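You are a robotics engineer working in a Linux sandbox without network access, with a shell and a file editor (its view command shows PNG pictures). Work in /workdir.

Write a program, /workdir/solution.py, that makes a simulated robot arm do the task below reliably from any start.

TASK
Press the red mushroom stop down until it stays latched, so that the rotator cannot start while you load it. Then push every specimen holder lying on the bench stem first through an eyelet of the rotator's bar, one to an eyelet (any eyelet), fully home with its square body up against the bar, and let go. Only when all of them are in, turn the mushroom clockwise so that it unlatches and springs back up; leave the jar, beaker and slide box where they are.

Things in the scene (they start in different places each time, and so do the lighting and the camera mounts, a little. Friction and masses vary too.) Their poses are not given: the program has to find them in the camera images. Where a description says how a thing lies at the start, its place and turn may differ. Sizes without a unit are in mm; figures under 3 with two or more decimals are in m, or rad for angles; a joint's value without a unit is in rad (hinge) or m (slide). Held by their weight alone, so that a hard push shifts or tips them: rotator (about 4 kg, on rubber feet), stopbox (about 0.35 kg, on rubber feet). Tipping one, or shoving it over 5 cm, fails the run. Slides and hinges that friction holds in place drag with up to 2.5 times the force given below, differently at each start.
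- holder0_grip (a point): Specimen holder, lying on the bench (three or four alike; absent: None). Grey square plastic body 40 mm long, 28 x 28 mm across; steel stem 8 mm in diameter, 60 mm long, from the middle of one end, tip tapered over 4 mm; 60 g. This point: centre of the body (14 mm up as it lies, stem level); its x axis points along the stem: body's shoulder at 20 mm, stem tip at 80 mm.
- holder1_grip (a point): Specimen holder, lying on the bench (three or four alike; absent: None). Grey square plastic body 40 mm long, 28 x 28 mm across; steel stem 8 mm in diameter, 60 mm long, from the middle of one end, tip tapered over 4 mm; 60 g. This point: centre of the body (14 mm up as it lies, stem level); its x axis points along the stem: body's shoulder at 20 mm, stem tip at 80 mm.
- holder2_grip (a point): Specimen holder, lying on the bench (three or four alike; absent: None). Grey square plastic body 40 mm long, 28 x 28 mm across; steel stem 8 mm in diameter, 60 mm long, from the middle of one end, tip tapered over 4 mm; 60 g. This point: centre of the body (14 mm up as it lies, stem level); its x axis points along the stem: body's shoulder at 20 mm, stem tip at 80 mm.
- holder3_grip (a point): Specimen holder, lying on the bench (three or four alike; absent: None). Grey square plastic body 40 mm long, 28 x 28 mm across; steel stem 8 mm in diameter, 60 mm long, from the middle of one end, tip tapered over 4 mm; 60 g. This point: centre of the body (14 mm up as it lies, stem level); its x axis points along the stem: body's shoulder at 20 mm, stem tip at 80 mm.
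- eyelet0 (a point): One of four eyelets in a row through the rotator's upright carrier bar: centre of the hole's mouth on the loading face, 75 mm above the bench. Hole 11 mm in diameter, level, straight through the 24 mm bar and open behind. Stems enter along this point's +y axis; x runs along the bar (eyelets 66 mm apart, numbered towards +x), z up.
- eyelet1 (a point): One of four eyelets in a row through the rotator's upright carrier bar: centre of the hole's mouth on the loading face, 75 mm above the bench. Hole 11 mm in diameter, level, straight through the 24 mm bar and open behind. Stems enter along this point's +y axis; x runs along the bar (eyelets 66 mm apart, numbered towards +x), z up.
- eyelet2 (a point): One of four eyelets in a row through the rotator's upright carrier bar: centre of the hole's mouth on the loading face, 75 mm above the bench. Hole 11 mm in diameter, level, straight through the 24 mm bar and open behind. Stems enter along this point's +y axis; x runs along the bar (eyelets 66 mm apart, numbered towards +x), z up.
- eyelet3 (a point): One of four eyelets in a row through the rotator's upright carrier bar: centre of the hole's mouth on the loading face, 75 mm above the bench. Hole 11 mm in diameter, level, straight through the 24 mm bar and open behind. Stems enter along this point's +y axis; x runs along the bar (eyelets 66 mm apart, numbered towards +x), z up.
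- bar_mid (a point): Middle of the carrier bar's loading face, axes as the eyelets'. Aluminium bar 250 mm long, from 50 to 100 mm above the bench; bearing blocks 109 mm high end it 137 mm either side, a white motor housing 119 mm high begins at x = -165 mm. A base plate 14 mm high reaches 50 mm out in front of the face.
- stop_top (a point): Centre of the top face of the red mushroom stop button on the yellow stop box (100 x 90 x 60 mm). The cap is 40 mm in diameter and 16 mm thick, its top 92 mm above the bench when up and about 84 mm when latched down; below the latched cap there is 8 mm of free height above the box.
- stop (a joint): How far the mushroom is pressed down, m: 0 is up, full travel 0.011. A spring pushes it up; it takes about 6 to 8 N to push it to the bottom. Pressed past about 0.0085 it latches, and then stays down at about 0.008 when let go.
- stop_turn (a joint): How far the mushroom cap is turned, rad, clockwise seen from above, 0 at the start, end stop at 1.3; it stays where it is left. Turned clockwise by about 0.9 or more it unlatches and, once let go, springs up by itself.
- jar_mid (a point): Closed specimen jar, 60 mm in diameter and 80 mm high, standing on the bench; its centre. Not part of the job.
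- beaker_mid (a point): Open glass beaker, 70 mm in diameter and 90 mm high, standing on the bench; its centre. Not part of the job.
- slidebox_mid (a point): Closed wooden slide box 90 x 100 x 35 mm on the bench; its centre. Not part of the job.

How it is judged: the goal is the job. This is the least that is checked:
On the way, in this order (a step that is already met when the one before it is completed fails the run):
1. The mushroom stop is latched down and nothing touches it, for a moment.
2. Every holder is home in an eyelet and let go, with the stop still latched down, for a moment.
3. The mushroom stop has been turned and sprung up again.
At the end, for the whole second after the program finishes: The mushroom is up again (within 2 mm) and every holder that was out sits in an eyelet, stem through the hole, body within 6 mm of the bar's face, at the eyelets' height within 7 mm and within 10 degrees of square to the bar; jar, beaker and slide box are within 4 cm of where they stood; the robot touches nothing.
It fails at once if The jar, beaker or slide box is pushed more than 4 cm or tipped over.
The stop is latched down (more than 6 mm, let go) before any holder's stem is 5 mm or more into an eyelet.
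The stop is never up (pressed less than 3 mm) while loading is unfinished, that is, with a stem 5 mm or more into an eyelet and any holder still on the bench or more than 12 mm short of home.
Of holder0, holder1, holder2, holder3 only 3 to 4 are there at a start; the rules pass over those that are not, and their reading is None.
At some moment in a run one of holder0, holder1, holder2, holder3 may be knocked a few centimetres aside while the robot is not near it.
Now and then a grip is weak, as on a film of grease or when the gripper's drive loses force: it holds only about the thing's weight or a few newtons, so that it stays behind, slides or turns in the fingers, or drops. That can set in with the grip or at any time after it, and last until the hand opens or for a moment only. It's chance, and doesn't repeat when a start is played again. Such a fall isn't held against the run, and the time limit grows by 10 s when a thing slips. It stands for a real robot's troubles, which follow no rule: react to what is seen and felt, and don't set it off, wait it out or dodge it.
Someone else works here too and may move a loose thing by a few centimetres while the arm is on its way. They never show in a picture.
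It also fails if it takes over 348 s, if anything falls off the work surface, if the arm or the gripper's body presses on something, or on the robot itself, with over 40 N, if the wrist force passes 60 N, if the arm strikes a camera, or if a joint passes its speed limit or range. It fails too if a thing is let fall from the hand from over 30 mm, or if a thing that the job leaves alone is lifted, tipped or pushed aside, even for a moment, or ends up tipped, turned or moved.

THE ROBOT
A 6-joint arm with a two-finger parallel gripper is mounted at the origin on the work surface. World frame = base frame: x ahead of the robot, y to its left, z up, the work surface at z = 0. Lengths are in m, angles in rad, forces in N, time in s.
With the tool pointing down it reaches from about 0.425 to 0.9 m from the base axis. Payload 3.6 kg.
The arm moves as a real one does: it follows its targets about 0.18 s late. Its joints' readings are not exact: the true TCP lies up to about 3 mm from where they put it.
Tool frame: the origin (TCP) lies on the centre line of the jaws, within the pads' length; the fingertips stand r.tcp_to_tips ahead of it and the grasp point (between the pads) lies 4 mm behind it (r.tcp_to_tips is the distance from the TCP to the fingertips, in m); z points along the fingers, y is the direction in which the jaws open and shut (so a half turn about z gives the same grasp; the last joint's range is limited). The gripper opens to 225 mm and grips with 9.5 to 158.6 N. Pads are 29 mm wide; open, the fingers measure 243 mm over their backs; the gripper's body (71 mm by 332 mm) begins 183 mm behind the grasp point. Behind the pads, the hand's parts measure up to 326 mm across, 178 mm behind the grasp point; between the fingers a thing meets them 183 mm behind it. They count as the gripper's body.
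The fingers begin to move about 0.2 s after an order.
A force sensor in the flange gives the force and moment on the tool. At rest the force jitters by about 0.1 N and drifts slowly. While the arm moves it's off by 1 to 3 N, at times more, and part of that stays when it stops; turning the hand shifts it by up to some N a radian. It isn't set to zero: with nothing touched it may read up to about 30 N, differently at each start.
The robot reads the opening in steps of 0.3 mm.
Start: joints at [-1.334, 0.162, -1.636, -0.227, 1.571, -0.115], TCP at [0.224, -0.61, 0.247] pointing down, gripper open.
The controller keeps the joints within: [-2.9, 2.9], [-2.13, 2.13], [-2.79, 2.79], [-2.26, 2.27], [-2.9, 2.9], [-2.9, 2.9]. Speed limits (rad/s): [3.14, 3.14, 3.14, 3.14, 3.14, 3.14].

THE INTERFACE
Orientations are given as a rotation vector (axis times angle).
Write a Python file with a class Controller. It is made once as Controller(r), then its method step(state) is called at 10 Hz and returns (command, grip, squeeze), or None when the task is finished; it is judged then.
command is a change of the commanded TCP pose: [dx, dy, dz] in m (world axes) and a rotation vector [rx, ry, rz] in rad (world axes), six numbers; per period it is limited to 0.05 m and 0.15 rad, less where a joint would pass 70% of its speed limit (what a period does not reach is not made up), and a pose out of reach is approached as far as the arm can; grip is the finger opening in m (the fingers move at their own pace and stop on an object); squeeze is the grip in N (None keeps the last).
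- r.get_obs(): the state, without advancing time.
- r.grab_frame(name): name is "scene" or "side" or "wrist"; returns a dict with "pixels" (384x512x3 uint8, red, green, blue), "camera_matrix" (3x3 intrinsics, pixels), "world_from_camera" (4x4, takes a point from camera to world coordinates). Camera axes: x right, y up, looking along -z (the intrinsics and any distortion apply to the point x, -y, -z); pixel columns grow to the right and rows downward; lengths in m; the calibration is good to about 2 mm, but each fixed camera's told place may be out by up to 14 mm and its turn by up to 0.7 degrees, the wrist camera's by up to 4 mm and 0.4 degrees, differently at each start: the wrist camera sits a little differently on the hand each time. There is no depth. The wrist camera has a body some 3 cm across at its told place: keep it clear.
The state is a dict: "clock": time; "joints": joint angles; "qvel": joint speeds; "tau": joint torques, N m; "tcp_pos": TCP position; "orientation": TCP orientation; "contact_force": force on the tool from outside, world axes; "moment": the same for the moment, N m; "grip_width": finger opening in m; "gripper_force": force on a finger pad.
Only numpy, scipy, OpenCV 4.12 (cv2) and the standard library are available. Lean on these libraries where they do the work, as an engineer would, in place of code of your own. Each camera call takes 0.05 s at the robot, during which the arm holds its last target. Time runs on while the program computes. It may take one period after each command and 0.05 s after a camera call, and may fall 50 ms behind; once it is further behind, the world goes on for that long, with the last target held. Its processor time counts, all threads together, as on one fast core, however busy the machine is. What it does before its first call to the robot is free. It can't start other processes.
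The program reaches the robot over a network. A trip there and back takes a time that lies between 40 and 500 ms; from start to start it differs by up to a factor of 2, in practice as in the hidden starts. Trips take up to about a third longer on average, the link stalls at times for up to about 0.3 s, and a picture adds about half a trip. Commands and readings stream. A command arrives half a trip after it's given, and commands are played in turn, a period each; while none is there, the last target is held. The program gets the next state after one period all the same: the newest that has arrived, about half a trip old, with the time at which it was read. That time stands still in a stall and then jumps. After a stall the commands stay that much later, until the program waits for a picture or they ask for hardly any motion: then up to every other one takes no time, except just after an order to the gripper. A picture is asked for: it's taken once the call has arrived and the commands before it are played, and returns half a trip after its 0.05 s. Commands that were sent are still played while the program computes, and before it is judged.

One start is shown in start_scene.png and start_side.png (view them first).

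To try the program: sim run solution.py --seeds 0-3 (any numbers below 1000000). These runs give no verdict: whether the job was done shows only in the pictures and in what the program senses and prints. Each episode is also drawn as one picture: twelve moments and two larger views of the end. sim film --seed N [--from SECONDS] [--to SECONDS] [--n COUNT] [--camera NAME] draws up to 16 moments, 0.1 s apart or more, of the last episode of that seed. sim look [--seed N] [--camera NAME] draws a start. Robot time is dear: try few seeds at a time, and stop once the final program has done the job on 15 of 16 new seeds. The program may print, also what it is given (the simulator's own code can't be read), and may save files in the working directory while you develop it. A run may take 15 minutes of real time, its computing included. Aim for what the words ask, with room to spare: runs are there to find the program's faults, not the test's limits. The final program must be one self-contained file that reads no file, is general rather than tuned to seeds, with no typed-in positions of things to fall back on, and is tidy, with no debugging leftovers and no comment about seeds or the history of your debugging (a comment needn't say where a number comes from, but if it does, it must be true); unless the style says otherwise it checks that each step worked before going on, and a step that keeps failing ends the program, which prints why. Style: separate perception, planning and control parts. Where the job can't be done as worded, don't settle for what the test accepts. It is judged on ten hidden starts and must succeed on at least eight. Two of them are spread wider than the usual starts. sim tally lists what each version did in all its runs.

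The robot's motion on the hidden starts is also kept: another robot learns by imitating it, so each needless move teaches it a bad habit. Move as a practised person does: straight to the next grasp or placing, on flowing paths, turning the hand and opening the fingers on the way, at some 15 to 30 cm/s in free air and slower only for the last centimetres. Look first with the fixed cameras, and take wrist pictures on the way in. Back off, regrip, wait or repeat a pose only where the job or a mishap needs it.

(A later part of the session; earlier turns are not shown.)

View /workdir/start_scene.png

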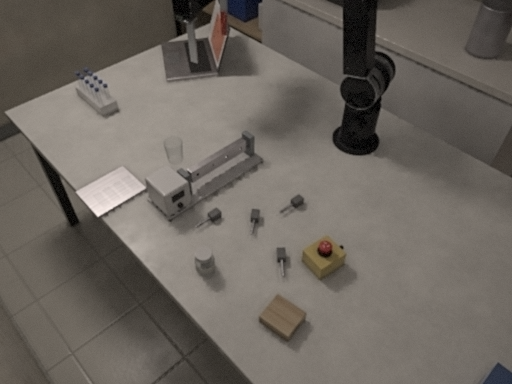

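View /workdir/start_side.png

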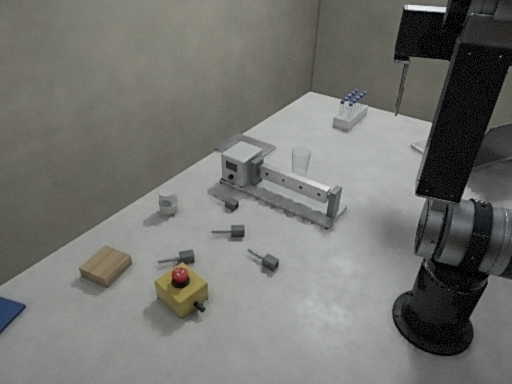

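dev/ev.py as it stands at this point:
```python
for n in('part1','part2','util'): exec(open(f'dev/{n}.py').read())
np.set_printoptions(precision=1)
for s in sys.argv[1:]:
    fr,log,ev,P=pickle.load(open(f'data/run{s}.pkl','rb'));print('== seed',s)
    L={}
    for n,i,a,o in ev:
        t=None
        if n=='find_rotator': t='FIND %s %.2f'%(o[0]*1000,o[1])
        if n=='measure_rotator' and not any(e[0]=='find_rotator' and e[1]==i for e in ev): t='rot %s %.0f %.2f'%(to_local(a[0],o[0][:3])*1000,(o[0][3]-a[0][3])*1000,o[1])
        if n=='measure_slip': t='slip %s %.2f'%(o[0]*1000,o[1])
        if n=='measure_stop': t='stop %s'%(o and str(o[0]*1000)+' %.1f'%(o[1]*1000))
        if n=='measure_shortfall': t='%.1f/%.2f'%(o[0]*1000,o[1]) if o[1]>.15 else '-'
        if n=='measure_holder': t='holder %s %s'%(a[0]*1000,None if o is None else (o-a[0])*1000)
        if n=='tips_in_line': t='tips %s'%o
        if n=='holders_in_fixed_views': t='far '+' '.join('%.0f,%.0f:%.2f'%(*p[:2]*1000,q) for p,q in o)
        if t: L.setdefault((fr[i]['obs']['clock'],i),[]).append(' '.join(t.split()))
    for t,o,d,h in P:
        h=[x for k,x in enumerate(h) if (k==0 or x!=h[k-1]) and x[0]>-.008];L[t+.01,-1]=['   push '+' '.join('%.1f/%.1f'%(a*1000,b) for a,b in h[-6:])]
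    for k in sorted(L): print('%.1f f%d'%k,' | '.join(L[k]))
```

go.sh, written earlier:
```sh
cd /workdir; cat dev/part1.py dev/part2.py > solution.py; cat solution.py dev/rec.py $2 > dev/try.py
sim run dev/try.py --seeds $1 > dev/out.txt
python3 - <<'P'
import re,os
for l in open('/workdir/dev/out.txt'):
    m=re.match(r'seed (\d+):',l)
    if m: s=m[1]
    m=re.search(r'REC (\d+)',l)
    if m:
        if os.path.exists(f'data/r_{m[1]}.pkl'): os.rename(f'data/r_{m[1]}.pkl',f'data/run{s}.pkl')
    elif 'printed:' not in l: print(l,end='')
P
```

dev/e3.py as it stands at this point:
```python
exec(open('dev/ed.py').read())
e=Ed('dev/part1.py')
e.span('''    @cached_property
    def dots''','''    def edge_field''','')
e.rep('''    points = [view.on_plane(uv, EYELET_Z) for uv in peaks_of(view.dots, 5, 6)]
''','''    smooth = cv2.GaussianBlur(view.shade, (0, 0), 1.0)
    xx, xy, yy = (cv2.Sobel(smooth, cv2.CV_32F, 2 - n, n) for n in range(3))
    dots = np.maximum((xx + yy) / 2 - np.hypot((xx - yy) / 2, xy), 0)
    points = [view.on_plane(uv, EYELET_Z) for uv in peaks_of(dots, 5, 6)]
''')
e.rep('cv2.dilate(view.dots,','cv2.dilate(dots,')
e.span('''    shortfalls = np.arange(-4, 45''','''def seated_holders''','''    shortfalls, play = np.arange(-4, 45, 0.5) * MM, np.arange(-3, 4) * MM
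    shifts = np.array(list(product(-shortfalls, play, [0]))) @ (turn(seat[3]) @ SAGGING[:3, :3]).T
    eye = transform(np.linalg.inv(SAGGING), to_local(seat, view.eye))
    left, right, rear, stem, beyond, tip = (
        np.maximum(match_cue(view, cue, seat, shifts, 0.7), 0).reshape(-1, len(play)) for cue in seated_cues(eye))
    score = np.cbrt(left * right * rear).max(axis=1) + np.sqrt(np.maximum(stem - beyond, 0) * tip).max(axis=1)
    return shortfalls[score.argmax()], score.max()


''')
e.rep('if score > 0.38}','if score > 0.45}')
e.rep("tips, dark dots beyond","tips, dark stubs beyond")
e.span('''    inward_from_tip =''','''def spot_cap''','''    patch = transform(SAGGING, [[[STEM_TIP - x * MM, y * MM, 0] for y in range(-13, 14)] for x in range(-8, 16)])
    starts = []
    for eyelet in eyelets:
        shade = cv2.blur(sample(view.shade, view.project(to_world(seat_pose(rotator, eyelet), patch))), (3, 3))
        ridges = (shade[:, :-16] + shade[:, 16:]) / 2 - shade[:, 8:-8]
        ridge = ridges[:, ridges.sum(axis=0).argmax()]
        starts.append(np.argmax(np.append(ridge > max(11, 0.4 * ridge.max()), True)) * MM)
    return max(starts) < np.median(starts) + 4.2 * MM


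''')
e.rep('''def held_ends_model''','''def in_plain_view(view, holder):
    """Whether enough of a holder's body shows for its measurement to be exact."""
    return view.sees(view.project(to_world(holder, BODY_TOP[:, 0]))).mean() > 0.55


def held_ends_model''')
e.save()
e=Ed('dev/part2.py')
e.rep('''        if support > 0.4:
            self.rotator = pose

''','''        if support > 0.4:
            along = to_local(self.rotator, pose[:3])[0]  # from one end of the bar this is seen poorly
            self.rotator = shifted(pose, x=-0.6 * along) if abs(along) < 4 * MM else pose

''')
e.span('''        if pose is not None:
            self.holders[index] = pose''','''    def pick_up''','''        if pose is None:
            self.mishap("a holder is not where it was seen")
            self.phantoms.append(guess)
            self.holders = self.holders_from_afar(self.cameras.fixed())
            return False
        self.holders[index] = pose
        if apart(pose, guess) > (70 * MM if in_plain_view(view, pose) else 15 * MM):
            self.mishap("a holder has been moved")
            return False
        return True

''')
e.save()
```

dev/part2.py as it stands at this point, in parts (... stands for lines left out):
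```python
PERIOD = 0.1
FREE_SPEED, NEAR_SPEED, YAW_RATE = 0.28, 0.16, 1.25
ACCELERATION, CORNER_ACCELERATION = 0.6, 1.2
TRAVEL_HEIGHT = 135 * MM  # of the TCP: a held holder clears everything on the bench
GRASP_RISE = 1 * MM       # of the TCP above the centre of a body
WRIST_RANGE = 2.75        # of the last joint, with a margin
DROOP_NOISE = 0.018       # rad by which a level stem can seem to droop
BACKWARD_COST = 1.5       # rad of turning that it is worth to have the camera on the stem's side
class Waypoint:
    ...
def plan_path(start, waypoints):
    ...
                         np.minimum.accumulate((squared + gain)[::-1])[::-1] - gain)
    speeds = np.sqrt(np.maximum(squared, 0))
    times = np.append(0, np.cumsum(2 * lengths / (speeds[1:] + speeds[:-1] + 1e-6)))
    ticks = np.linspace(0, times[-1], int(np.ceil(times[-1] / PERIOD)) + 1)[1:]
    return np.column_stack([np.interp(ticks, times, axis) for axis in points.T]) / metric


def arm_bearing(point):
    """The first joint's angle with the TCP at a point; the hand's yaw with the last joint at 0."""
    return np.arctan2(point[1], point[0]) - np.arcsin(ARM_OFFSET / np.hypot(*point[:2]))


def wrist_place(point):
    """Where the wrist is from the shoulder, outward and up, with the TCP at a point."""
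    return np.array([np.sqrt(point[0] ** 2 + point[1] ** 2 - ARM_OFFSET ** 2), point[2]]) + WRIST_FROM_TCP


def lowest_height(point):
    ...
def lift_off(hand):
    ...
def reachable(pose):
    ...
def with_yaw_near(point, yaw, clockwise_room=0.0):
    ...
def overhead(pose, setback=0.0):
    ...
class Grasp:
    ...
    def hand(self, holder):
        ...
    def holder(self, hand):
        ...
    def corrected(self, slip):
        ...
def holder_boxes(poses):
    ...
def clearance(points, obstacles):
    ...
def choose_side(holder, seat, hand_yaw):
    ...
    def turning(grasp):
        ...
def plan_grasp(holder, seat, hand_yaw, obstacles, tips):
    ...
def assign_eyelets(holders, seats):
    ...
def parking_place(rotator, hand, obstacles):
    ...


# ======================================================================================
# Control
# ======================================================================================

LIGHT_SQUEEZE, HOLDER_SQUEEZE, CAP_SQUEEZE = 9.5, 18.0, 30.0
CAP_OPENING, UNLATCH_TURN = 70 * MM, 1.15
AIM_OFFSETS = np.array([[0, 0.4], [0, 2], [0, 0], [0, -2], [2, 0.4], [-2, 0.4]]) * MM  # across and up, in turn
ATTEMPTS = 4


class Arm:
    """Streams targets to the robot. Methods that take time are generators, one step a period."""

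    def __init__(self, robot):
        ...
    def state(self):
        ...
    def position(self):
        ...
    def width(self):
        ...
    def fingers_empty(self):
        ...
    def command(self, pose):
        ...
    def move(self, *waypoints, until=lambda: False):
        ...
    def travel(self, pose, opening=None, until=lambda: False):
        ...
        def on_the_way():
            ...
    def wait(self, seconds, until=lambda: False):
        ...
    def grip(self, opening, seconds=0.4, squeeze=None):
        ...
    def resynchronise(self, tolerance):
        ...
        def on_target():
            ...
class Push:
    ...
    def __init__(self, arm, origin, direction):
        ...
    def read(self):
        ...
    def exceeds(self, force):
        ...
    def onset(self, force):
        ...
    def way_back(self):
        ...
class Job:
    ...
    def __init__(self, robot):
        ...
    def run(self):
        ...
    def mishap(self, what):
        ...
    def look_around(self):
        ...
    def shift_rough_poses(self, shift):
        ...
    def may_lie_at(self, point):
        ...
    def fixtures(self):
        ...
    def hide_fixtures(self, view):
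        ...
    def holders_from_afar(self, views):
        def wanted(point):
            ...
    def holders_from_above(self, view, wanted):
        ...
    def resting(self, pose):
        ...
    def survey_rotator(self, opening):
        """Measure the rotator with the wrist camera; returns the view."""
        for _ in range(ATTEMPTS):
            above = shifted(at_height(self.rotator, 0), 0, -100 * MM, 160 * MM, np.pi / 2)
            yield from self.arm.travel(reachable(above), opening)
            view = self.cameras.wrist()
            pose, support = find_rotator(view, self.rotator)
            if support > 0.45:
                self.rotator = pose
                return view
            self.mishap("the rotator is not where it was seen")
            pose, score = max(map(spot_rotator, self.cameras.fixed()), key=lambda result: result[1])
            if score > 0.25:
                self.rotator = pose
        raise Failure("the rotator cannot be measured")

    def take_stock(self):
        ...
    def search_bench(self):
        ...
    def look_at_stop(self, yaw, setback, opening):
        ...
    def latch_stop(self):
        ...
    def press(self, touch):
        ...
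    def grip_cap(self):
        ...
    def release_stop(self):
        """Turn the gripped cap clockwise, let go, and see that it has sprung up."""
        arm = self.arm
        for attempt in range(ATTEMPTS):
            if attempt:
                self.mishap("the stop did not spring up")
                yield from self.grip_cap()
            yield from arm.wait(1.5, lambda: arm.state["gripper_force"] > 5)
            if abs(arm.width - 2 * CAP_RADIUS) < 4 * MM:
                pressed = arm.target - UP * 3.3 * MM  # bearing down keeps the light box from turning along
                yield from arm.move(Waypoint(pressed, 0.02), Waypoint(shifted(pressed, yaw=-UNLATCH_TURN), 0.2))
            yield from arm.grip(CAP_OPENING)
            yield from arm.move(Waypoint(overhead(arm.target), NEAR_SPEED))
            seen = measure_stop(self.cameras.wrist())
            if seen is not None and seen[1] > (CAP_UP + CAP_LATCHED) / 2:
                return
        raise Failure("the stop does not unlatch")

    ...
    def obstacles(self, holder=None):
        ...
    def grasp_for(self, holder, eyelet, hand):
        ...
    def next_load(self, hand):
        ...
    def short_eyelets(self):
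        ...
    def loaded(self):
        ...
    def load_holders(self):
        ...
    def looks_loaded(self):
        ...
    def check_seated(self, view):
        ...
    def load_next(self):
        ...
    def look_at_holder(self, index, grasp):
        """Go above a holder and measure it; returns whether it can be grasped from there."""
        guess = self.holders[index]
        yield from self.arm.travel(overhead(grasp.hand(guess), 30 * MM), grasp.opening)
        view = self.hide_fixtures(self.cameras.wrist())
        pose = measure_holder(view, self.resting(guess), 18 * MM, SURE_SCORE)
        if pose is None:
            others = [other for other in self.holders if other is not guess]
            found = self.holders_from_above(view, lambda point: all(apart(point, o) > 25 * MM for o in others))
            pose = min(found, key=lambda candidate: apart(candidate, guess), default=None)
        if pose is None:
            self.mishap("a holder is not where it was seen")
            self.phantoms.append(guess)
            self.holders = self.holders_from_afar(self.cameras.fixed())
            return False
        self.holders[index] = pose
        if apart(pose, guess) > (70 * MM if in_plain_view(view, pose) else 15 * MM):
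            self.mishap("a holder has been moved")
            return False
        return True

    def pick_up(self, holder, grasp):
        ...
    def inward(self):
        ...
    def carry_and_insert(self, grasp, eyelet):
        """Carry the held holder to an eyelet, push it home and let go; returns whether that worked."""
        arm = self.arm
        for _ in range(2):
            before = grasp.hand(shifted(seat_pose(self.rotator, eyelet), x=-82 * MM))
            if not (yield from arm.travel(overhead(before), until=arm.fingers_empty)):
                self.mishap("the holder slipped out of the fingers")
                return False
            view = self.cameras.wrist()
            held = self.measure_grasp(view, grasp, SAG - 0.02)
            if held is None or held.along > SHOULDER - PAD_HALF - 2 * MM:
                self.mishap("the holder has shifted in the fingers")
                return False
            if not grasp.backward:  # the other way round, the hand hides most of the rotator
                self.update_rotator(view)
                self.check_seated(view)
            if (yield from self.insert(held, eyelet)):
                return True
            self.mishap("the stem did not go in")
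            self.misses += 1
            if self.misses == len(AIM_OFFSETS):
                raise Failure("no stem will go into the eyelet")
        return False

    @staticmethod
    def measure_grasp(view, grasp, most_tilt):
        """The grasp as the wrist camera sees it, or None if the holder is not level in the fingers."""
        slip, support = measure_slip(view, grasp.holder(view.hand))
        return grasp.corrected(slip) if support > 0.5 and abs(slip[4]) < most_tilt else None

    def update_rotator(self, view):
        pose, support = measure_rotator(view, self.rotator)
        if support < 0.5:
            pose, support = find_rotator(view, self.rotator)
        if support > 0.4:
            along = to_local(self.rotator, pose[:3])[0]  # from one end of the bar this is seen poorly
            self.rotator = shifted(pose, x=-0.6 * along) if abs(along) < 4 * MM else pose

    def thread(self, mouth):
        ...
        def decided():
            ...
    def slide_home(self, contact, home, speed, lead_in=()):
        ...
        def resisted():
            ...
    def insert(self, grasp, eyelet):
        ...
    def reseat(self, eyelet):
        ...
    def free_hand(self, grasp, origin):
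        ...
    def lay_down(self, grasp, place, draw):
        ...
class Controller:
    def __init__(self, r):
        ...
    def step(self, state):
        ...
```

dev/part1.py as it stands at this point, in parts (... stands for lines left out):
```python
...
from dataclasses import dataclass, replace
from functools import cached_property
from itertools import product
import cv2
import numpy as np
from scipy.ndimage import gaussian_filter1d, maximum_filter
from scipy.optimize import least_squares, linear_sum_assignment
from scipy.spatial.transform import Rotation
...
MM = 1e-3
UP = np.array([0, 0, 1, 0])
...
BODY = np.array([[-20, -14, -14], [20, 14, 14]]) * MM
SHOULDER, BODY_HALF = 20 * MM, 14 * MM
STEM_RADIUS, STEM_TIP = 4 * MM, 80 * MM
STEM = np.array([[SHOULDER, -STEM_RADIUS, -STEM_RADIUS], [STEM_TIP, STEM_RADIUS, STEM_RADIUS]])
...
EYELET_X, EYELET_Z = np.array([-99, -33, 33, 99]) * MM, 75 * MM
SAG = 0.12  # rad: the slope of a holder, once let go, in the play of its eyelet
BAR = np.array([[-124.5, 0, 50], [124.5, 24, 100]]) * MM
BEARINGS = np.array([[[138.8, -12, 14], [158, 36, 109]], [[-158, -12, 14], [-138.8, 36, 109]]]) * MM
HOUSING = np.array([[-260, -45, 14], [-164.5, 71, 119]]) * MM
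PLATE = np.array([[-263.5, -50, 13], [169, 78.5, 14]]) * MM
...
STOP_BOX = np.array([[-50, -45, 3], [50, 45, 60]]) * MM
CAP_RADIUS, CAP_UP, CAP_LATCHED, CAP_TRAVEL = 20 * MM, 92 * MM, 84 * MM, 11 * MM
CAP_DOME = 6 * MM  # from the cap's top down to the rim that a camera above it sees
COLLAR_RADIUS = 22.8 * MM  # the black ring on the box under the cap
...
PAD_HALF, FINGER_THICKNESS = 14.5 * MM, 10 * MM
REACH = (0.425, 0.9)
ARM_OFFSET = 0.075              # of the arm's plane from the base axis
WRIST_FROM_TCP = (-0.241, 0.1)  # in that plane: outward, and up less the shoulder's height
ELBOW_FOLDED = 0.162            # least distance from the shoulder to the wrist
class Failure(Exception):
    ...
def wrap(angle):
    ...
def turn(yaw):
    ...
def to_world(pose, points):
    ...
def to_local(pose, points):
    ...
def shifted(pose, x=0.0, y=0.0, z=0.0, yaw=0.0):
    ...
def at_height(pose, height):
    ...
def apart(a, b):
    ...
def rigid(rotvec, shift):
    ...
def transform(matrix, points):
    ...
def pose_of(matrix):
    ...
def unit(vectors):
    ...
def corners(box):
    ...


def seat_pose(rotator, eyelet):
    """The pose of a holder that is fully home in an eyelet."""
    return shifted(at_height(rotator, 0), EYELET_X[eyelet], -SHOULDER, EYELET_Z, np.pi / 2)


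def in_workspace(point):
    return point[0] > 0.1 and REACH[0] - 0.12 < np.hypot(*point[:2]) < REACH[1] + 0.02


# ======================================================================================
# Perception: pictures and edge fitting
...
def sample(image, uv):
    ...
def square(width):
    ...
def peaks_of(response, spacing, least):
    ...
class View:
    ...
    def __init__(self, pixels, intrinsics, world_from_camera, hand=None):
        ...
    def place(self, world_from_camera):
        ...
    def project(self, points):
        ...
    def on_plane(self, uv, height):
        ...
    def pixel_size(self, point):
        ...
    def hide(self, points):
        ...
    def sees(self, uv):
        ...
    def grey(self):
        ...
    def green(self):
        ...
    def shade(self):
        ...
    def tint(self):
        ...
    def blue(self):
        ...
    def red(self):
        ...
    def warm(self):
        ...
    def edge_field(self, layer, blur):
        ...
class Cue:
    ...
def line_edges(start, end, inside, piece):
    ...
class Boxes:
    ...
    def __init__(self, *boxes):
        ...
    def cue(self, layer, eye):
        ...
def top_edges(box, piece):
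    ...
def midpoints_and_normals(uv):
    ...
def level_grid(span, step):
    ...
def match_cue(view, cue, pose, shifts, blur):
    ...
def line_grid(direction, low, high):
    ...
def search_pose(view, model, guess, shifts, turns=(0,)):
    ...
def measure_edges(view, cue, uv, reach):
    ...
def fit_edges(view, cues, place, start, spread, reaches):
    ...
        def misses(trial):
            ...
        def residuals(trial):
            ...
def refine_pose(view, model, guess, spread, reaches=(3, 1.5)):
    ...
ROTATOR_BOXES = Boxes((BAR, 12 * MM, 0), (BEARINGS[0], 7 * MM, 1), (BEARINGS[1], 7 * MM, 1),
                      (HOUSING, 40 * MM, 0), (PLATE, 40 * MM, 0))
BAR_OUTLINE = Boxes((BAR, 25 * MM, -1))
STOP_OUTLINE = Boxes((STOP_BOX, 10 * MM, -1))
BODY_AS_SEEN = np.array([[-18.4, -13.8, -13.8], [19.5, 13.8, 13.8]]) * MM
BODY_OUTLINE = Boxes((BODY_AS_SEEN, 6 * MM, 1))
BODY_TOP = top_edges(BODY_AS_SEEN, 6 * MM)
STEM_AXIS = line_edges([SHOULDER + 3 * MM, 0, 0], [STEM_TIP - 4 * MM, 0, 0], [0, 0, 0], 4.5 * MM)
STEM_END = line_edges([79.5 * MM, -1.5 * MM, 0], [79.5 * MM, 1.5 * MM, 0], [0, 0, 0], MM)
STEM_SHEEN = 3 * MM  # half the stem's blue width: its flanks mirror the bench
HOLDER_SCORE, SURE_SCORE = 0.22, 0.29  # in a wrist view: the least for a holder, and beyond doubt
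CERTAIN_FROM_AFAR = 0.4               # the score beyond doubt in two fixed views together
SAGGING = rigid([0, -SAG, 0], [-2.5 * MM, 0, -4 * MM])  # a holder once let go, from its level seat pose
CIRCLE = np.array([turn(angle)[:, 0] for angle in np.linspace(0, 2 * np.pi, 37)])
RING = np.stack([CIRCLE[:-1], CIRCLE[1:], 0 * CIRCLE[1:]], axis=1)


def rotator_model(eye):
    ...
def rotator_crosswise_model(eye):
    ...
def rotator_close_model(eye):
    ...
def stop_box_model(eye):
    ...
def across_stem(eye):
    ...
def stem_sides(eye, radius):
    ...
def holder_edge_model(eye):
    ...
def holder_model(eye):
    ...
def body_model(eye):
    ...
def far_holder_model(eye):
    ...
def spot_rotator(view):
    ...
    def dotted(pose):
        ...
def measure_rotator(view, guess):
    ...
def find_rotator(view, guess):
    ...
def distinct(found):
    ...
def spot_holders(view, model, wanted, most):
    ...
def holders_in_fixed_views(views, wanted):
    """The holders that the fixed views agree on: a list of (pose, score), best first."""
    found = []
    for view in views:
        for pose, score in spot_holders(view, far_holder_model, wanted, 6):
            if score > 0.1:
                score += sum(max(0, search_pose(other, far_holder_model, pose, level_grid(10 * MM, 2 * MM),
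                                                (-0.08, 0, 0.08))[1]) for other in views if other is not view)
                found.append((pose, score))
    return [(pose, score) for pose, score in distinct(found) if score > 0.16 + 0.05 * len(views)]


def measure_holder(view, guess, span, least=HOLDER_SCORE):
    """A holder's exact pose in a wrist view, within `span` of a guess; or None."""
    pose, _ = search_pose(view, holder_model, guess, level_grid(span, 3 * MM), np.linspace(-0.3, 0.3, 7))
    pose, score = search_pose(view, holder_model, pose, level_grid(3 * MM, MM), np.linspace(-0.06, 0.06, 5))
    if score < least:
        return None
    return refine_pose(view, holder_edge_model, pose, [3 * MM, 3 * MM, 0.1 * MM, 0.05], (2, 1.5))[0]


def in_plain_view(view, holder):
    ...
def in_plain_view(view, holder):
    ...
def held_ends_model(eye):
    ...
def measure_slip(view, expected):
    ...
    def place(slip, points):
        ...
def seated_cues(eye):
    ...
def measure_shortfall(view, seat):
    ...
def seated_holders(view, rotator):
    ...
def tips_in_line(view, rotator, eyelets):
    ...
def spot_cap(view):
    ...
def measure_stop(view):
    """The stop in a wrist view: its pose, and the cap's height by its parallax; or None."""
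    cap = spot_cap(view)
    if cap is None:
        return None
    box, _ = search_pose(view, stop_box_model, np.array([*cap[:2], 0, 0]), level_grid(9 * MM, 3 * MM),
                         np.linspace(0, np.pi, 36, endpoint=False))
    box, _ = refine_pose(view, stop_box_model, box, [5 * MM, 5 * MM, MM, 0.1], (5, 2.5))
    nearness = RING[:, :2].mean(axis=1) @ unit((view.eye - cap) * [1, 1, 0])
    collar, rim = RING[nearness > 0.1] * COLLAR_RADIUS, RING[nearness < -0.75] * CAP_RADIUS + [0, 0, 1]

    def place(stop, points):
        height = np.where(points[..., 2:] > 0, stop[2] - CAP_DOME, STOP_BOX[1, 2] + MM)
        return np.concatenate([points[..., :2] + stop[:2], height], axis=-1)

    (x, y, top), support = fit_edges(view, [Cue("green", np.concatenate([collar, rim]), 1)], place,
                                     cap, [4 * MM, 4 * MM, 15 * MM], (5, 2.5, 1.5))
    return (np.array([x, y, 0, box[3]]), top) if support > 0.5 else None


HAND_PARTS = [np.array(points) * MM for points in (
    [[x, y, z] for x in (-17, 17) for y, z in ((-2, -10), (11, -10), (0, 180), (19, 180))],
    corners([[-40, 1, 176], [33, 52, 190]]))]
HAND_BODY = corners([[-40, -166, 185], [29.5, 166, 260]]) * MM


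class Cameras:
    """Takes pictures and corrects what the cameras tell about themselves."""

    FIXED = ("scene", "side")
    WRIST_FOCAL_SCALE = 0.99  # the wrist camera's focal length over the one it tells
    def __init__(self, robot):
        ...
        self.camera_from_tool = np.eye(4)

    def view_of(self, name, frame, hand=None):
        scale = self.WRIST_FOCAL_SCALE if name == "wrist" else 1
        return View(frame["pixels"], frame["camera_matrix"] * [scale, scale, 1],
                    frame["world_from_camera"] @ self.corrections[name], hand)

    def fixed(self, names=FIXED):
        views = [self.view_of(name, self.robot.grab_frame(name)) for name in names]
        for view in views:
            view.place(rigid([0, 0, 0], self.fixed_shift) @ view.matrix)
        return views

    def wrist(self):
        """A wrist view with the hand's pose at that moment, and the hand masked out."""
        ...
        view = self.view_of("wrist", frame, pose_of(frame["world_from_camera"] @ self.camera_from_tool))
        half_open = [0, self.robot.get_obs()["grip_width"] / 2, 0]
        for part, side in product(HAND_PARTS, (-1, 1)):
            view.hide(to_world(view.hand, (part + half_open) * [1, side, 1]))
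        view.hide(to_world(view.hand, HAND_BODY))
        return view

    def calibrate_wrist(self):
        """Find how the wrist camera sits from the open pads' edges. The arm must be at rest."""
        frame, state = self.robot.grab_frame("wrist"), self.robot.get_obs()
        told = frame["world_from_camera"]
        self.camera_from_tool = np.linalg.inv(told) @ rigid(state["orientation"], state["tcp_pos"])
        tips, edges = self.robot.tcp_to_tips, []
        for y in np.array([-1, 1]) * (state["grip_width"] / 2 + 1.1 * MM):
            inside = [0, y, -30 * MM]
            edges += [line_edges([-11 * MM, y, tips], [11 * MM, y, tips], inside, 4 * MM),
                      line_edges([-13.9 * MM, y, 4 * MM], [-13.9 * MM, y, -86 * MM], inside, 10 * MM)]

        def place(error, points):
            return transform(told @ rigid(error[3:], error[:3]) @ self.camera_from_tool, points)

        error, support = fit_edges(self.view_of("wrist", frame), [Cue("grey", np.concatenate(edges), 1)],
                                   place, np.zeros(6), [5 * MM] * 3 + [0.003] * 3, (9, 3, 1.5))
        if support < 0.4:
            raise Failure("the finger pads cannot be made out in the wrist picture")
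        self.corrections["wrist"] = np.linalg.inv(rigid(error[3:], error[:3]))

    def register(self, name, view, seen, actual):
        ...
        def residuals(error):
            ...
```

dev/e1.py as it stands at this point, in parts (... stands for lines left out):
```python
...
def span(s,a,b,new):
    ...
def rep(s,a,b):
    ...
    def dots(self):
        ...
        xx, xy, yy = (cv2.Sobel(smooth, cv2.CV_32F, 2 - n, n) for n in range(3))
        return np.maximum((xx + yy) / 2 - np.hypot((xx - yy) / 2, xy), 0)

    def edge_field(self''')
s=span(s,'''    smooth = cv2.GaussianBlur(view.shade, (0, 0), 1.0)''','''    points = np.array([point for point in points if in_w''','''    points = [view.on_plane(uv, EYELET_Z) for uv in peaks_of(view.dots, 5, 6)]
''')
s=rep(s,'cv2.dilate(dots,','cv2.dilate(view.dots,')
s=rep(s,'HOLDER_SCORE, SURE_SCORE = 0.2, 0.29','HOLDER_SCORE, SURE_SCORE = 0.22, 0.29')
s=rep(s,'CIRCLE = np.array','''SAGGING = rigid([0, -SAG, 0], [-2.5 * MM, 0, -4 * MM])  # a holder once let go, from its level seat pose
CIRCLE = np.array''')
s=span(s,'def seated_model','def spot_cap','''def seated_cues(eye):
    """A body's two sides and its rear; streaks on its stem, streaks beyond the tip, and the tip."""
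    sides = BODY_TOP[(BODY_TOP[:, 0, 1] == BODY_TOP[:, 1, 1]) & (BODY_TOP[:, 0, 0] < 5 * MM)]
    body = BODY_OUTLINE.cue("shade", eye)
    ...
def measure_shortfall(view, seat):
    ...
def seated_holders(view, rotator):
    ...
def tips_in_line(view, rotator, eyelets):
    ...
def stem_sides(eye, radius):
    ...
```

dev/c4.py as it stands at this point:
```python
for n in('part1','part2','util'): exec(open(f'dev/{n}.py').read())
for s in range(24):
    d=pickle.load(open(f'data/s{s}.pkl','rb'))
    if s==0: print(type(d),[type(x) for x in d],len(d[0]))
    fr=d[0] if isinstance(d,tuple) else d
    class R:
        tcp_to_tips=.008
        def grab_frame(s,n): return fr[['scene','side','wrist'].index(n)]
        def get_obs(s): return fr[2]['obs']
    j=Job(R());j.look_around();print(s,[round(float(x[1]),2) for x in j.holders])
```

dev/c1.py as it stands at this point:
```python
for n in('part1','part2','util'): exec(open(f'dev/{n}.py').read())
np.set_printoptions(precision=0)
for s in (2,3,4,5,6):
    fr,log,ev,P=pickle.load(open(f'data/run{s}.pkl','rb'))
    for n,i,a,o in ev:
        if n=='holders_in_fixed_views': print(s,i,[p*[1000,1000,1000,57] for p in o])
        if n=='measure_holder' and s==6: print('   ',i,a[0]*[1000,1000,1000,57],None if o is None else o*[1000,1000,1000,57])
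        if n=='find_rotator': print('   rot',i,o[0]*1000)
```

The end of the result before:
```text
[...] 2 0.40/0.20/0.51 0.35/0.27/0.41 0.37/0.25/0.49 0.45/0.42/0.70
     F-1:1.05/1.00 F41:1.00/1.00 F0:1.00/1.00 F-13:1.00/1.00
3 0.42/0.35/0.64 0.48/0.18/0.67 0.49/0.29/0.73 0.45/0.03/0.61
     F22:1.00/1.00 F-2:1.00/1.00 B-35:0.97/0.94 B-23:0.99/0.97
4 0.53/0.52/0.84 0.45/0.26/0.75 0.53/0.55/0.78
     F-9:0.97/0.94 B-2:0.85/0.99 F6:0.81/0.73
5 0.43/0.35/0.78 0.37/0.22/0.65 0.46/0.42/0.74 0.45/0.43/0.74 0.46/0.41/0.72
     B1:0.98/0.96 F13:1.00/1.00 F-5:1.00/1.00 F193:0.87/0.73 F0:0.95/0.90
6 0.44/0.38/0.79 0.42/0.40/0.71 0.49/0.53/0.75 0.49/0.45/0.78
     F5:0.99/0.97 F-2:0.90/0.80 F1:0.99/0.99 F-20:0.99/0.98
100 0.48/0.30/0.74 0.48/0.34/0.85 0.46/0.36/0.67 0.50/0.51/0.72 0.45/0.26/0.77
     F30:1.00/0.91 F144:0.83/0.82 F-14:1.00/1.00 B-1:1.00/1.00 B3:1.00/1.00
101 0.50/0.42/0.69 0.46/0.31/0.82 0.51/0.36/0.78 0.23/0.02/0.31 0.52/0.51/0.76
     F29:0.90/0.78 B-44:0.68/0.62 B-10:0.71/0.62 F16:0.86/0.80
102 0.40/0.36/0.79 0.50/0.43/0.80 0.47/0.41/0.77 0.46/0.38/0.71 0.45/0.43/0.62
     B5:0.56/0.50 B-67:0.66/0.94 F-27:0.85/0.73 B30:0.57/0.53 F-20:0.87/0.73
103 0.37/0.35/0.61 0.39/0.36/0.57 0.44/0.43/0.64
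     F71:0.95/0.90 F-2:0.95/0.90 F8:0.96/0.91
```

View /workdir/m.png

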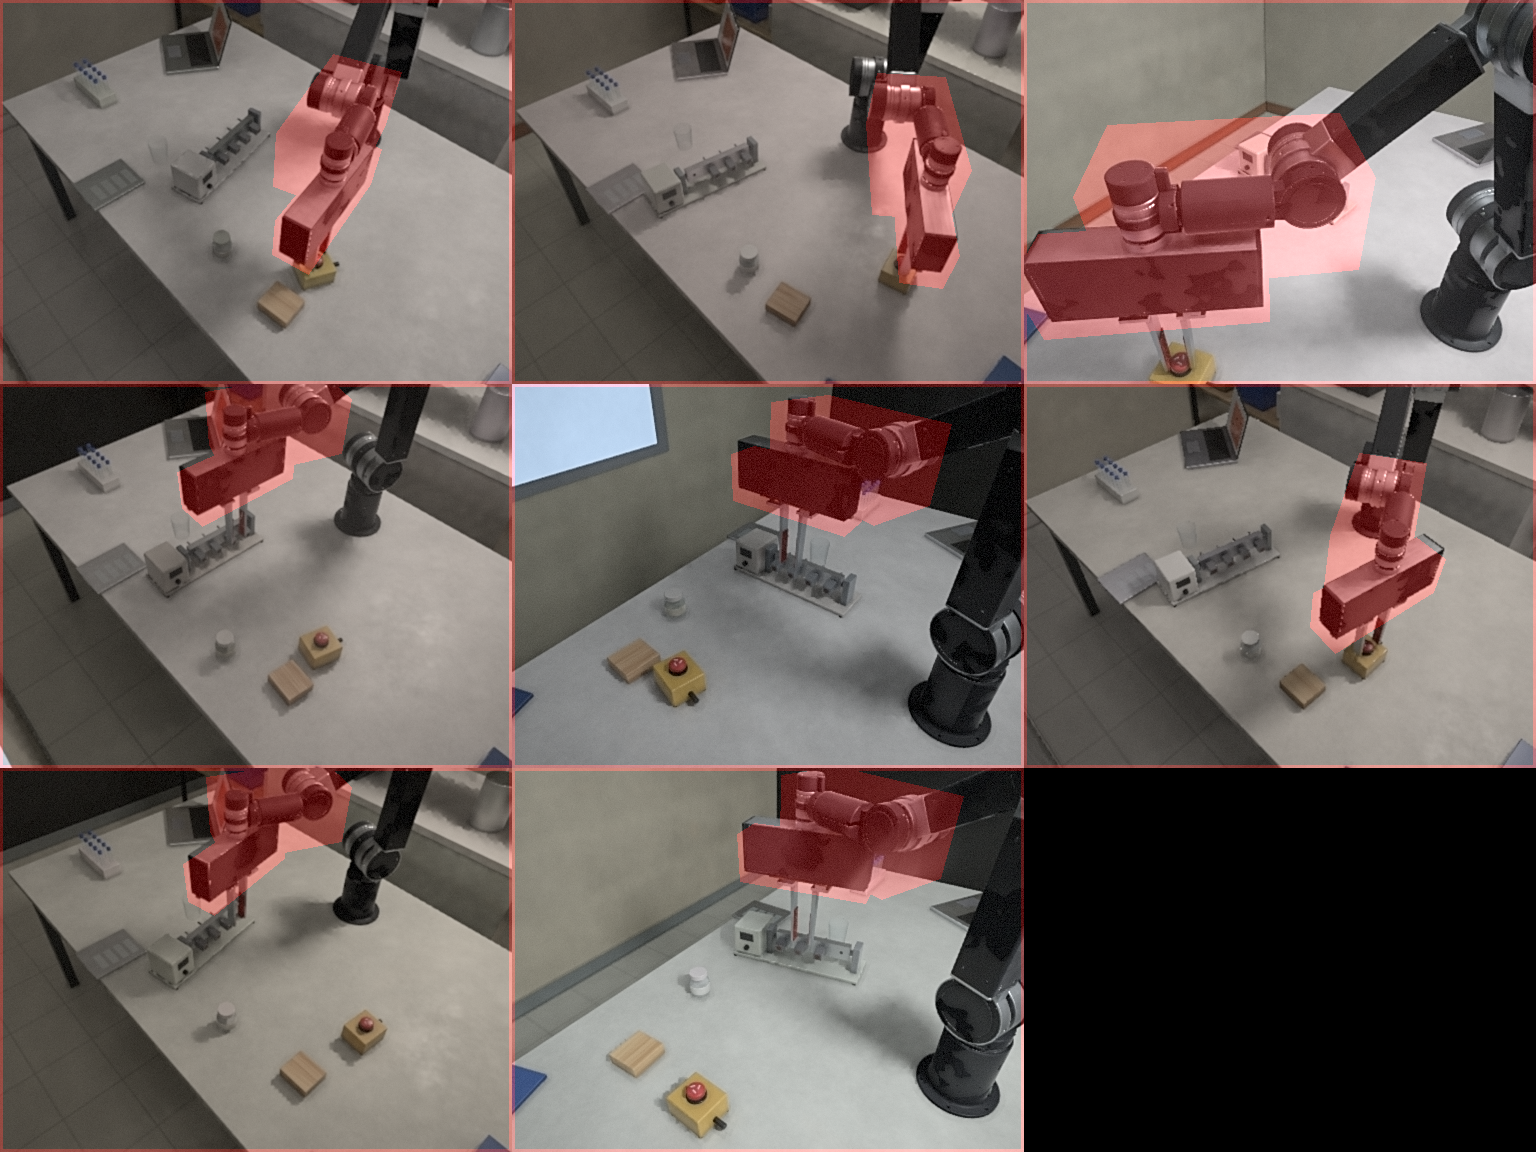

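```bash
cd /workdir && cat > dev/e4.py <<'E'
exec(open('dev/ed.py').read())
e=Ed('dev/part1.py');f=Ed('dev/part2.py')
i=f.t.index('def arm_bearing');j=f.t.index('def wrist_place');ab=f.t[i:j];f.t=f.t[:i]+f.t[j:]
e.rep('def in_workspace',ab+'def in_workspace')
e.rep('''    return refine_pose(view, holder_edge_model, pose, [3 * MM, 3 * MM, 0.1 * MM, 0.05], (2, 1.5))[0]
''','''    pose, support = refine_pose(view, holder_edge_model, pose, [3 * MM, 3 * MM, 0.1 * MM, 0.05], (2, 1.5))
    return pose if score > SURE_SCORE or support > 0.5 else None
''')
e.rep('HOLDER_SCORE, SURE_SCORE = 0.22, 0.29','HOLDER_SCORE, SURE_SCORE = 0.2, 0.29')
e.rep('''[29.5, 166, 260]]) * MM
''','''[29.5, 166, 260]]) * MM  # as far as the wrist camera sees it
HAND_BULK = corners([[-50, -175, 175], [50, 175, 320]]) * MM
FOREARM_PARTS = [corners(box) * MM for box in (  # about the TCP, x pointing away from the base
    [[-200, -48, 315], [48, 48, 455]], [[-305, -130, 315], [-180, 55, 455]])]
''')
e.span('''        for view in views:
            view.place''','''    def calibrate_wrist''','''        state = self.robot.get_obs()
        hand = pose_of(rigid(state["orientation"], state["tcp_pos"]))
        for view in views:
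            view.place(rigid([0, 0, 0], self.fixed_shift) @ view.matrix)
            self.hide_hand(view, hand, HAND_BULK)
            for part in FOREARM_PARTS:
                view.hide(to_world(np.append(hand[:3], arm_bearing(hand)), part))
        return views

    def wrist(self):
        """A wrist view with the hand's pose at that moment, and the hand masked out."""
        frame = self.robot.grab_frame("wrist")
        view = self.view_of("wrist", frame, pose_of(frame["world_from_camera"] @ self.camera_from_tool))
        self.hide_hand(view, view.hand, HAND_BODY)
        return view

    def hide_hand(self, view, hand, body):
        half_open = [0, self.robot.get_obs()["grip_width"] / 2, 0]
        for part, side in product(HAND_PARTS, (-1, 1)):
            view.hide(to_world(hand, (part + half_open) * [1, side, 1]))
        view.hide(to_world(hand, body))

''')
e.rep('''    def fixed(self, names=FIXED):
''','''    def fixed(self, names=FIXED):
        """Fixed views with the hand and the forearm masked out."""
''')
e.save()
f.rep('self.resting(guess), 18 * MM','self.resting(guess), 24 * MM')
f.rep('if support > 0.5 and abs(slip[4])','if support > (0.4 if grasp.backward else 0.55) and abs(slip[4])')
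f.rep('''        return grasp.corrected(slip) if support > (0.4 if grasp.backward else 0.55) and abs(slip[4]) < most_tilt else None
''','''        recognised = support > (0.4 if grasp.backward else 0.55)
        return grasp.corrected(slip) if recognised and abs(slip[4]) < most_tilt else None
''')
f.rep('''        if support < 0.5:
            pose, support = find_rotator(view, self.rotator)
        if support > 0.4:
''','''        if support < 0.5:
            pose, support = max((pose, support), find_rotator(view, self.rotator), key=lambda fit: fit[1])
        if support > 0.45:
''')
f.rep('''            view = self.cameras.wrist()
            if not grasp.backward:
                self.update_rotator(view)
            self.check_seated(view)
''','''            view = self.cameras.wrist()
            if not grasp.backward:
                self.update_rotator(view, search=False)
            self.check_seated(view)
''')
f.rep('def update_rotator(self, view):','def update_rotator(self, view, search=True):')
f.rep("        if support < 0.5:\n            pose, support = max","        if search and support < 0.5:\n            pose, support = max")
f.save()
E
python3 dev/e4.py; python3 - <<'E'
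for n in('part1','part2','util'): exec(open(f'dev/{n}.py').read())
for s in(100,101,102):
    fr,log,ev,P=pickle.load(open(f'data/run{s}.pkl','rb'))
    print(' '.join('%.2f/%.0f/%.0f'%(st['moment'][2]-log[-36][0]['moment'][2],st['contact_force'][2]-log[-1][0]['contact_force'][2],st['gripper_force']) for st,o in log[-36:]))
E
python3 dev/c4.py >/dev/null; sed -i 's/\[round(float(x\[1\]),2) for x in j.holders\]/len(j.holders),j.count,end=" | "/' dev/c4.py; python3 dev/c4.py
```

```text
0.00/0/0 -0.04/-0/0 -0.03/-1/0 -0.03/-1/0 0.00/-1/0 -0.00/-1/0 -0.01/0/30 -0.04/0/30 -0.02/0/30 -0.01/-0/30 -0.01/3/30 0.03/4/30 0.08/4/30 0.07/4/30 0.07/4/30 0.09/5/30 0.13/4/30 0.10/4/30 0.13/4/30 0.15/4/30 0.19/3/30 0.19/3/30 0.19/4/30 0.18/4/30 0.21/4/30 0.20/4/30 0.20/4/30 0.20/4/30 0.20/4/30 0.13/1/0 0.14/-1/0 0.12/-0/0 0.13/-0/0 0.14/-1/0 0.11/-3/0 0.14/0/0
0.00/2/0 0.00/4/0 -0.01/2/0 -0.01/0/0 0.01/0/0 -0.01/0/0 -0.00/0/0 0.00/2/30 0.01/3/30 0.02/2/30 0.02/5/30 0.00/6/30 0.06/5/30 0.07/5/30 0.15/5/30 0.20/6/30 0.30/6/30 0.40/5/30 0.46/6/30 0.57/6/30 0.61/5/30 0.71/6/30 0.77/5/30 0.82/6/30 0.84/6/30 0.85/5/30 0.86/5/30 0.86/5/30 0.86/6/30 0.81/1/0 0.81/0/0 0.83/0/0 0.79/1/0 0.80/4/0 0.81/-2/0 0.79/0/0
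0.00/2/0 -0.01/0/0 0.01/0/0 0.01/1/0 0.01/-0/0 0.01/-0/0 0.01/2/30 0.01/2/30 -0.00/2/30 -0.01/3/30 0.01/5/30 -0.01/5/30 0.11/5/30 0.15/6/30 0.14/6/30 0.13/5/30 0.16/5/30 0.15/5/30 0.17/6/30 0.18/5/30 0.19/6/30 0.20/5/30 0.20/5/30 0.19/5/30 0.21/4/30 0.21/5/30 0.18/5/30 0.19/5/30 0.21/5/30 0.10/0/0 0.10/-0/0 0.09/1/0 0.08/1/0 0.10/-4/0 0.08/-0/0 0.10/0/0
<class 'list'> [<class 'dict'>, <class 'dict'>, <class 'dict'>] 5
0 3 3 | 1 4 4 | 2 4 4 | 3 4 4 | 4 3 3 | 5 4 4 | 6 4 4 | 7 4 4 | 8 3 3 | 9 4 4 | 10 3 3 | 11 4 4 | 12 4 4 | 13 4 4 | 14 3 3 | 15 4 4 | 16 3 3 | 17 4 4 | 18 3 3 | 19 4 4 | 20 4 4 | 21 4 4 | 22 4 4 | 23 3 3 |
```

```bash
cd /workdir && cat > dev/e5.py <<'E'
exec(open('dev/ed.py').read())
f=Ed('dev/part2.py')
f.rep('CAP_OPENING, UNLATCH_TURN = 70 * MM, 1.15\n','''CAP_OPENING = 70 * MM
UNLATCH_TURN, FURTHER_TURN = 1.15, 0.52  # the latter when the cap may be part of the way to its end stop
''')
f.rep('''                yield from arm.move(Waypoint(pressed, 0.02), Waypoint(shifted(pressed, yaw=-UNLATCH_TURN), 0.2))
''','''                turned = shifted(pressed, yaw=-FURTHER_TURN if attempt else -UNLATCH_TURN)
                yield from arm.move(Waypoint(pressed, 0.02), Waypoint(turned, 0.2))
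''')
f.save()
E
python3 dev/e5.py; cat > dev/x_faults.py <<'E'

# fault injection: drop the 2nd holder in mid carry, mis-aim the 1st once, let the first cap turn fall short
_n={'carry':0,'thread':0}
_ci=Job.carry_and_insert
def _carry(s,g,e):
    _n['carry']+=1
    k=_n['carry'];gen=_ci(s,g,e);left=None
    try:
        while True:
            o=next(gen)
            if k==2 and left is None and apart(s.arm.target,seat_pose(s.rotator,e))<.2 and s.arm.target[2]>.12: left=2
            if left: left-=1;o=(o[0],.036,o[2])
            yield o
    except StopIteration as x: return x.value
Job.carry_and_insert=_carry
_th=Job.thread
def _thread(s,m):
    _n['thread']+=1
    return _th(s,m-UP*7*MM*(_n['thread']==1))
Job.thread=_thread
UNLATCH_TURN=0.5
E
bash dev/go.sh 100,101 dev/x_faults.py; python3 dev/ev.py 100 101 | cut -c1-200
```

```text
seed 100: ran (102.17 s, 1.35 s of it while the program computed)
  peaks (forces smoothed over 0.04 s; joint_speed as a share of its limit): {'wrist_N': 20.07, 'joint_speed': 0.49}; upsets: ['holder3 knocked at 7.1 s']
    18.6 s: the stem did not go in
    31.0 s: the holder slipped out of the fingers
    46.6 s: the holder slipped out of the fingers
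    55.3 s: the stem did not go in
    58.3 s: the stem did not go in
    96.1 s: the stop did not spring up
seed 101: ran (130.76 s, 3.52 s of it while the program computed)
  peaks (forces smoothed over 0.04 s; joint_speed as a share of its limit): {'wrist_N': 15.99, 'joint_speed': 0.44}; upsets: ['holder0 knocked at 26.5 s']
    18.8 s: the stem did not go in
    29.3 s: the holder slipped out of the fingers
    32.6 s: a holder has been moved
    36.9 s: the holder slipped out of the fingers
    63.1 s: a holder is not fully home
    72.0 s: a holder is not fully home
    90.6 s: a holder is not fully home
    99.4 s: a holder is not fully home
    105.2 s: a holder is not fully home
    111.3 s: a holder is not fully home
    124.0 s: the stop did not spring up
seed 100 drawn, picture: /workdir/pics/film_52_100.png
seed 101 drawn, picture: /workdir/pics/film_52_101.png
2 run
== seed 100
1.0 f2 far 484,197:0.76 643,121:0.70 538,-89:0.67 513,-12:0.56
4.5 f3 FIND [ 562.2 -208.6 -1.4 2966.7] 0.77
7.5 f4 stop [548.4 371.5 0. -17.1] 91.5
7.5 f-1    push 12.6/5.9 12.9/10.6 12.8/5.1 11.8/3.6 9.1/0.4 6.1/0.2
12.7 f5 holder [ 491.1 204.4 12. -1166.6] [ 2.2 -15.4 -0. 122.9]
17.0 f6 slip [-0.9 0.6 1. -3.8 20.6] 1.00 | rot [0.4 1.3 0.1] -3 0.54 | - | - | - | -
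17.1 f-1    push -6.3/0.0 -3.8/-0.8 -1.8/-0.4 -0.1/8.1
20.1 f7 slip [-1.1 0.6 1.1 -2.4 -5.2] 0.96 | rot [0.4 1.2 1. ] 12 0.75 | - | - | - | -
20.1 f-1    push -6.1/0.0 -3.9/1.0 -1.2/1.1 -0.3/0.7 2.7/1.0
21.8 f-1    push 61.8/1.6 62.0/1.5 62.2/1.8 62.3/2.0 62.4/1.9 62.6/3.7
27.7 f8 holder [ 545.2 -81.3 12. -217.1] [ -1.8 -13.2 -0. 82.9]
33.4 f9 holder [ 543.3 -94.4 12. -134.2] [ -6. -3.4 -0. -194.6]
37.7 f10 slip [ 0.7 0.4 1.1 1.7 -9.5] 1.00 | rot [-0.7 3.5 -0.7] 2 0.69 | - | - | - | 0.5/1.03
37.7 f-1    push -5.4/0.0 -2.8/0.8 -0.6/0.3 0.9/0.4
39.5 f-1    push 46.7/0.0 54.2/0.0 57.1/0.0 58.5/0.9 59.8/0.4 60.0/4.5
43.7 f11 holder [ 519.5 -4.6 12. 2356.2] [ -2.4 -13.2 -0. -21.8]
48.6 f12 holder [ 517.1 -17.8 12. 2334.4] None | holder [ 677.3 128.7 12. 3014.5] [ 0.6 1. -0. -10.3] | holder [ 543.2 -24.8 12. 2857.4] [ 0.7 -0.1 -0. 28.3]
53.6 f13 slip [-0.3 -0.4 -0.1 2.3 -3.7] 0.99
53.6 f-1    push -4.8/0.0 -3.5/-0.7 -2.0/-0.5 -0.5/2.3 -0.2/7.2
56.9 f14 slip [-2.3 -0.7 -0.2 -4.8 15.1] 1.00
56.9 f-1    push -6.5/0.0 -3.2/-0.1 -1.4/12.2
60.0 f-1    push 67.5/-0.2 71.6/-0.8 75.4/-1.1 77.8/-0.1 79.9/-0.6 81.8/-0.1
67.8 f15 FIND [ 560.3 -218. -1.7 2981.9] 0.67 | - | 1.0/1.29 | - | 0.0/1.17 | holder [ 554. -63.4 12. -1727.9] [ 0.2 0.2 -0. 1.4] | holder [ 496.8 -204. 26. -224.2] None
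68.8 f17 far 680,141:0.67 559,-50:0.65
70.3 f18 holder [ 554.3 -63.2 12. -1726.5] [ 1.1 0.5 -0. 7.6]
73.6 f19 slip [ 0.8 0.2 1.2 -1.8 -13.7] 1.00 | rot [-0.4 0.4 -0.3] 6 0.66 | - | 0.0/1.20 | - | 0.0/1.17
73.6 f-1    push -6.6/0.0 -4.4/0.0 -2.6/0.5 0.1/0.4 1.7/0.3
75.4 f-1    push 40.1/-0.4 51.5/-0.2 55.5/0.1 56.8/-0.1 58.9/1.4 58.9/6.3
80.1 f20 holder [ 680. 140.9 12. 3044.5] [ -0.8 -12.7 -0. -37.6]
84.5 f21 slip [ 0.5 0.1 0.2 4.6 -5.1] 0.91
84.5 f-1    push -7.6/0.0 -4.9/0.0 -2.8/0.3 -0.6/0.3 1.0/0.5
86.1 f-1    push 38.6/0.8 44.4/0.1 53.1/0.4 56.0/0.7 57.4/0.3 59.2/4.6
88.6 f22 3.0/0.22 | 1.5/0.57 | 1.5/0.46 | 2.0/0.47
91.9 f23 stop [543.7 369.4 0. -17.6] 82.4
93.4 f24 tips True
96.1 f25 stop [543.6 368.9 0. -17. ] 85.6
96.4 f26 stop [543.6 368.9 0. -16.9] 85.0
100.8 f27 stop [543.6 369.3 0. -24. ] 92.8
== seed 101
1.2 f2 far 538,221:0.83 460,9:0.76 653,230:0.74 629,-47:0.69
4.9 f3 FIND [ 557. -159.4 -1.4 -3065.8] 0.76
7.6 f4 stop [ 365.6 290.4 0. 2730.4] 89.2
7.7 f-1    push 10.9/4.9 10.9/5.0 11.6/4.3 9.9/4.1 7.5/-0.9 4.4/-0.0
12.8 f5 holder [ 529.8 242.3 13.2 -725.4] [ 5.6 -16.6 -0. 46.9]
17.1 f6 slip [-0.3 0.6 0.2 -5.1 32.6] 0.90 | rot [-0.4 -0.2 -0.8] -0 0.69 | - | - | - | -
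17.1 f-1    push -7.7/0.0 -4.2/0.0 -2.5/-0.9 -1.4/-0.7 0.4/2.9 1.0/12.0
20.5 f7 slip [-0.4 0.6 0.1 -1.2 37.9] 0.83 | rot [-0.2 1. -0.2] 1 0.70 | - | - | - | -
20.5 f-1    push -3.6/0.7 -2.2/0.4 -0.4/-0.2 1.8/0.1 2.8/0.1
22.3 f-1    push 44.5/0.6 50.3/0.2 55.4/1.2 57.1/1.5 59.3/1.6 60.1/5.9
26.1 f8 holder [ 620.9 -25.1 13.2 1443.7] [ -1.4 -14.2 -0. 42.1]
32.4 f9 holder [ 619.4 -39.3 13.2 1485.8] None | holder [ 413.5 -4.9 13.2 -3141.6] [ 0.3 0.2 0. -2.5] | holder [ 546.2 -56.1 13.2 2483.3] [ 1.1 -0.9 -0. -5.3] | holder [ 429.6 -130.8 27.2 127.1] None
34.3 f10 holder [ 547.3 -57. 13.2 2478. ] [ 0.1 0.8 -0. -26. ]
38.7 f11 holder [ 547.4 -56.2 13.2 2452. ] [-4.5 -2.2 0. -2.9]
45.0 f12 slip [ 2.5 0.5 0.2 -3.9 35.6] 0.86 | rot [-0.6 1.2 0.9] 2 0.68 | - | - | -0.5/0.95 | 8.5/0.25
45.1 f-1    push -5.8/0.0 -4.2/0.0 -1.6/-0.0 0.4/0.2 1.8/0.1 2.7/0.2
46.8 f-1    push 57.3/0.9 58.8/0.4 59.8/0.6 60.4/0.7 60.5/1.1 60.6/3.8
51.5 f13 holder [ 451.4 31. 13.2 -3201.6] None | holder [ 415.4 -4. 13.2 -3171.6] [-0.5 0.8 -0. 21.8] | holder [ 426.2 -129. 27.2 127.1] None | holder [ 636.2 -103.6 13.2 -3141.6] None | holder [356.2
56.2 f14 slip [ -0.2 -0.4 -0. -4.3 -17.5] 0.60
56.2 f-1    push -7.5/0.0 -4.9/0.0 -2.8/0.7 -2.1/0.6 0.5/0.3 1.5/0.4
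57.9 f-1    push 63.1/1.6 63.1/1.4 63.2/1.3 63.2/1.4 63.2/1.3 63.2/1.4
62.1 f15 slip [ -0.6 -0.4 -0.2 -1.5 -48.7] 0.67
63.1 f16 5.0/0.28 | 4.0/0.35 | 3.5/0.37 | 2.0/0.74
66.9 f-1    push 0.2/-0.6 1.4/-0.6 2.5/0.3 2.8/2.2 2.9/3.1 3.3/6.1
70.7 f17 FIND [ 557.8 -161.1 -1.3 -3064.5] 0.85 | - | 3.0/0.66 | 3.5/0.82 | -1.5/0.71 | holder [ 562. 90.2 13.2 -3171.6] None
71.8 f19 far 652,248:0.71
73.0 f-1    push 1.5/-0.3 2.3/-0.2 3.3/0.4 3.8/1.9 4.0/3.2 4.2/4.9
77.0 f20 FIND [ 557.7 -161.3 -1.4 -3064.3] 0.82 | - | 1.0/0.84 | 0.5/0.76 | -0.5/0.81
78.0 f22 far 645,251:0.64
80.4 f23 holder [ 645.3 251.4 13.2 1757.9] [ 4.4 -18.1 -0. -37.7]
86.1 f24 slip [ -0.3 -0.6 0. -2.7 -32.4] 0.74
86.1 f-1    push -6.5/0.0 -5.5/0.0 -2.8/-0.5 -0.6/0.1 1.0/-0.4 2.5/0.0
88.0 f-1    push 44.6/1.7 50.9/1.0 55.7/1.9 57.9/2.0 59.4/2.3 59.6/9.4
90.6 f25 4.5/0.38 | 1.5/0.48 | 8.0/0.36 | 0.5/0.64
94.4 f-1    push -2.1/-0.3 0.7/0.2 3.3/-0.2 5.3/-0.4 7.2/-0.1 8.1/6.6
98.2 f26 FIND [ 557.8 -161.1 -1.5 -3064.2] 0.83 | -1.0/0.72 | 0.0/0.71 | 3.5/0.89 | -1.0/0.68 | holder [ 562. 90.3 13.2 -3171.6] None
99.2 f28 far
100.4 f-1    push -4.4/0.0 -2.4/0.4 -0.1/0.7 1.4/0.7 2.6/0.2 3.7/4.8
104.0 f29 FIND [ 557.8 -161.1 -1.4 -3063.2] 0.82 | -0.5/0.75 | -1.0/0.68 | 3.5/0.69 | 3.5/0.64
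105.1 f31 far
106.3 f-1    push -3.1/0.5 -1.1/-0.2 0.1/1.0 1.9/0.0 3.3/0.8 3.8/5.5
110.0 f32 FIND [ 557.8 -161.2 -1.4 -3065. ] 0.84 | -0.5/0.70 | 3.5/0.63 | 3.5/0.71 | -1.0/0.82 | holder [ 561.8 90.2 13.2 -3171.6] None
111.0 f34 far
112.3 f-1    push -0.9/-0.4 2.4/-0.2 3.1/0.7 3.8/1.1 4.2/2.1 4.5/3.8
116.1 f35 FIND [ 557.8 -161.3 -1.2 -3063.9] 0.80 | 0.0/0.66 | 1.0/0.79 | -0.5/0.76 | 0.0/0.75 | holder [ 572.2 54.6 13.2 -1510.8] [-0.5 -6.1 -0. 18.8]
117.1 f37 far
119.7 f38 stop [ 362.8 288.4 0. 2778.6] 85.5
121.3 f39 tips True
124.0 f40 stop [ 363.6 288.4 0. 2723.3] 85.9
125.1 f41 stop [ 363.5 288.5 0. 2719.4] 85.6
129.4 f42 stop [ 364.2 288. 0. 2719.8] 92.3
```

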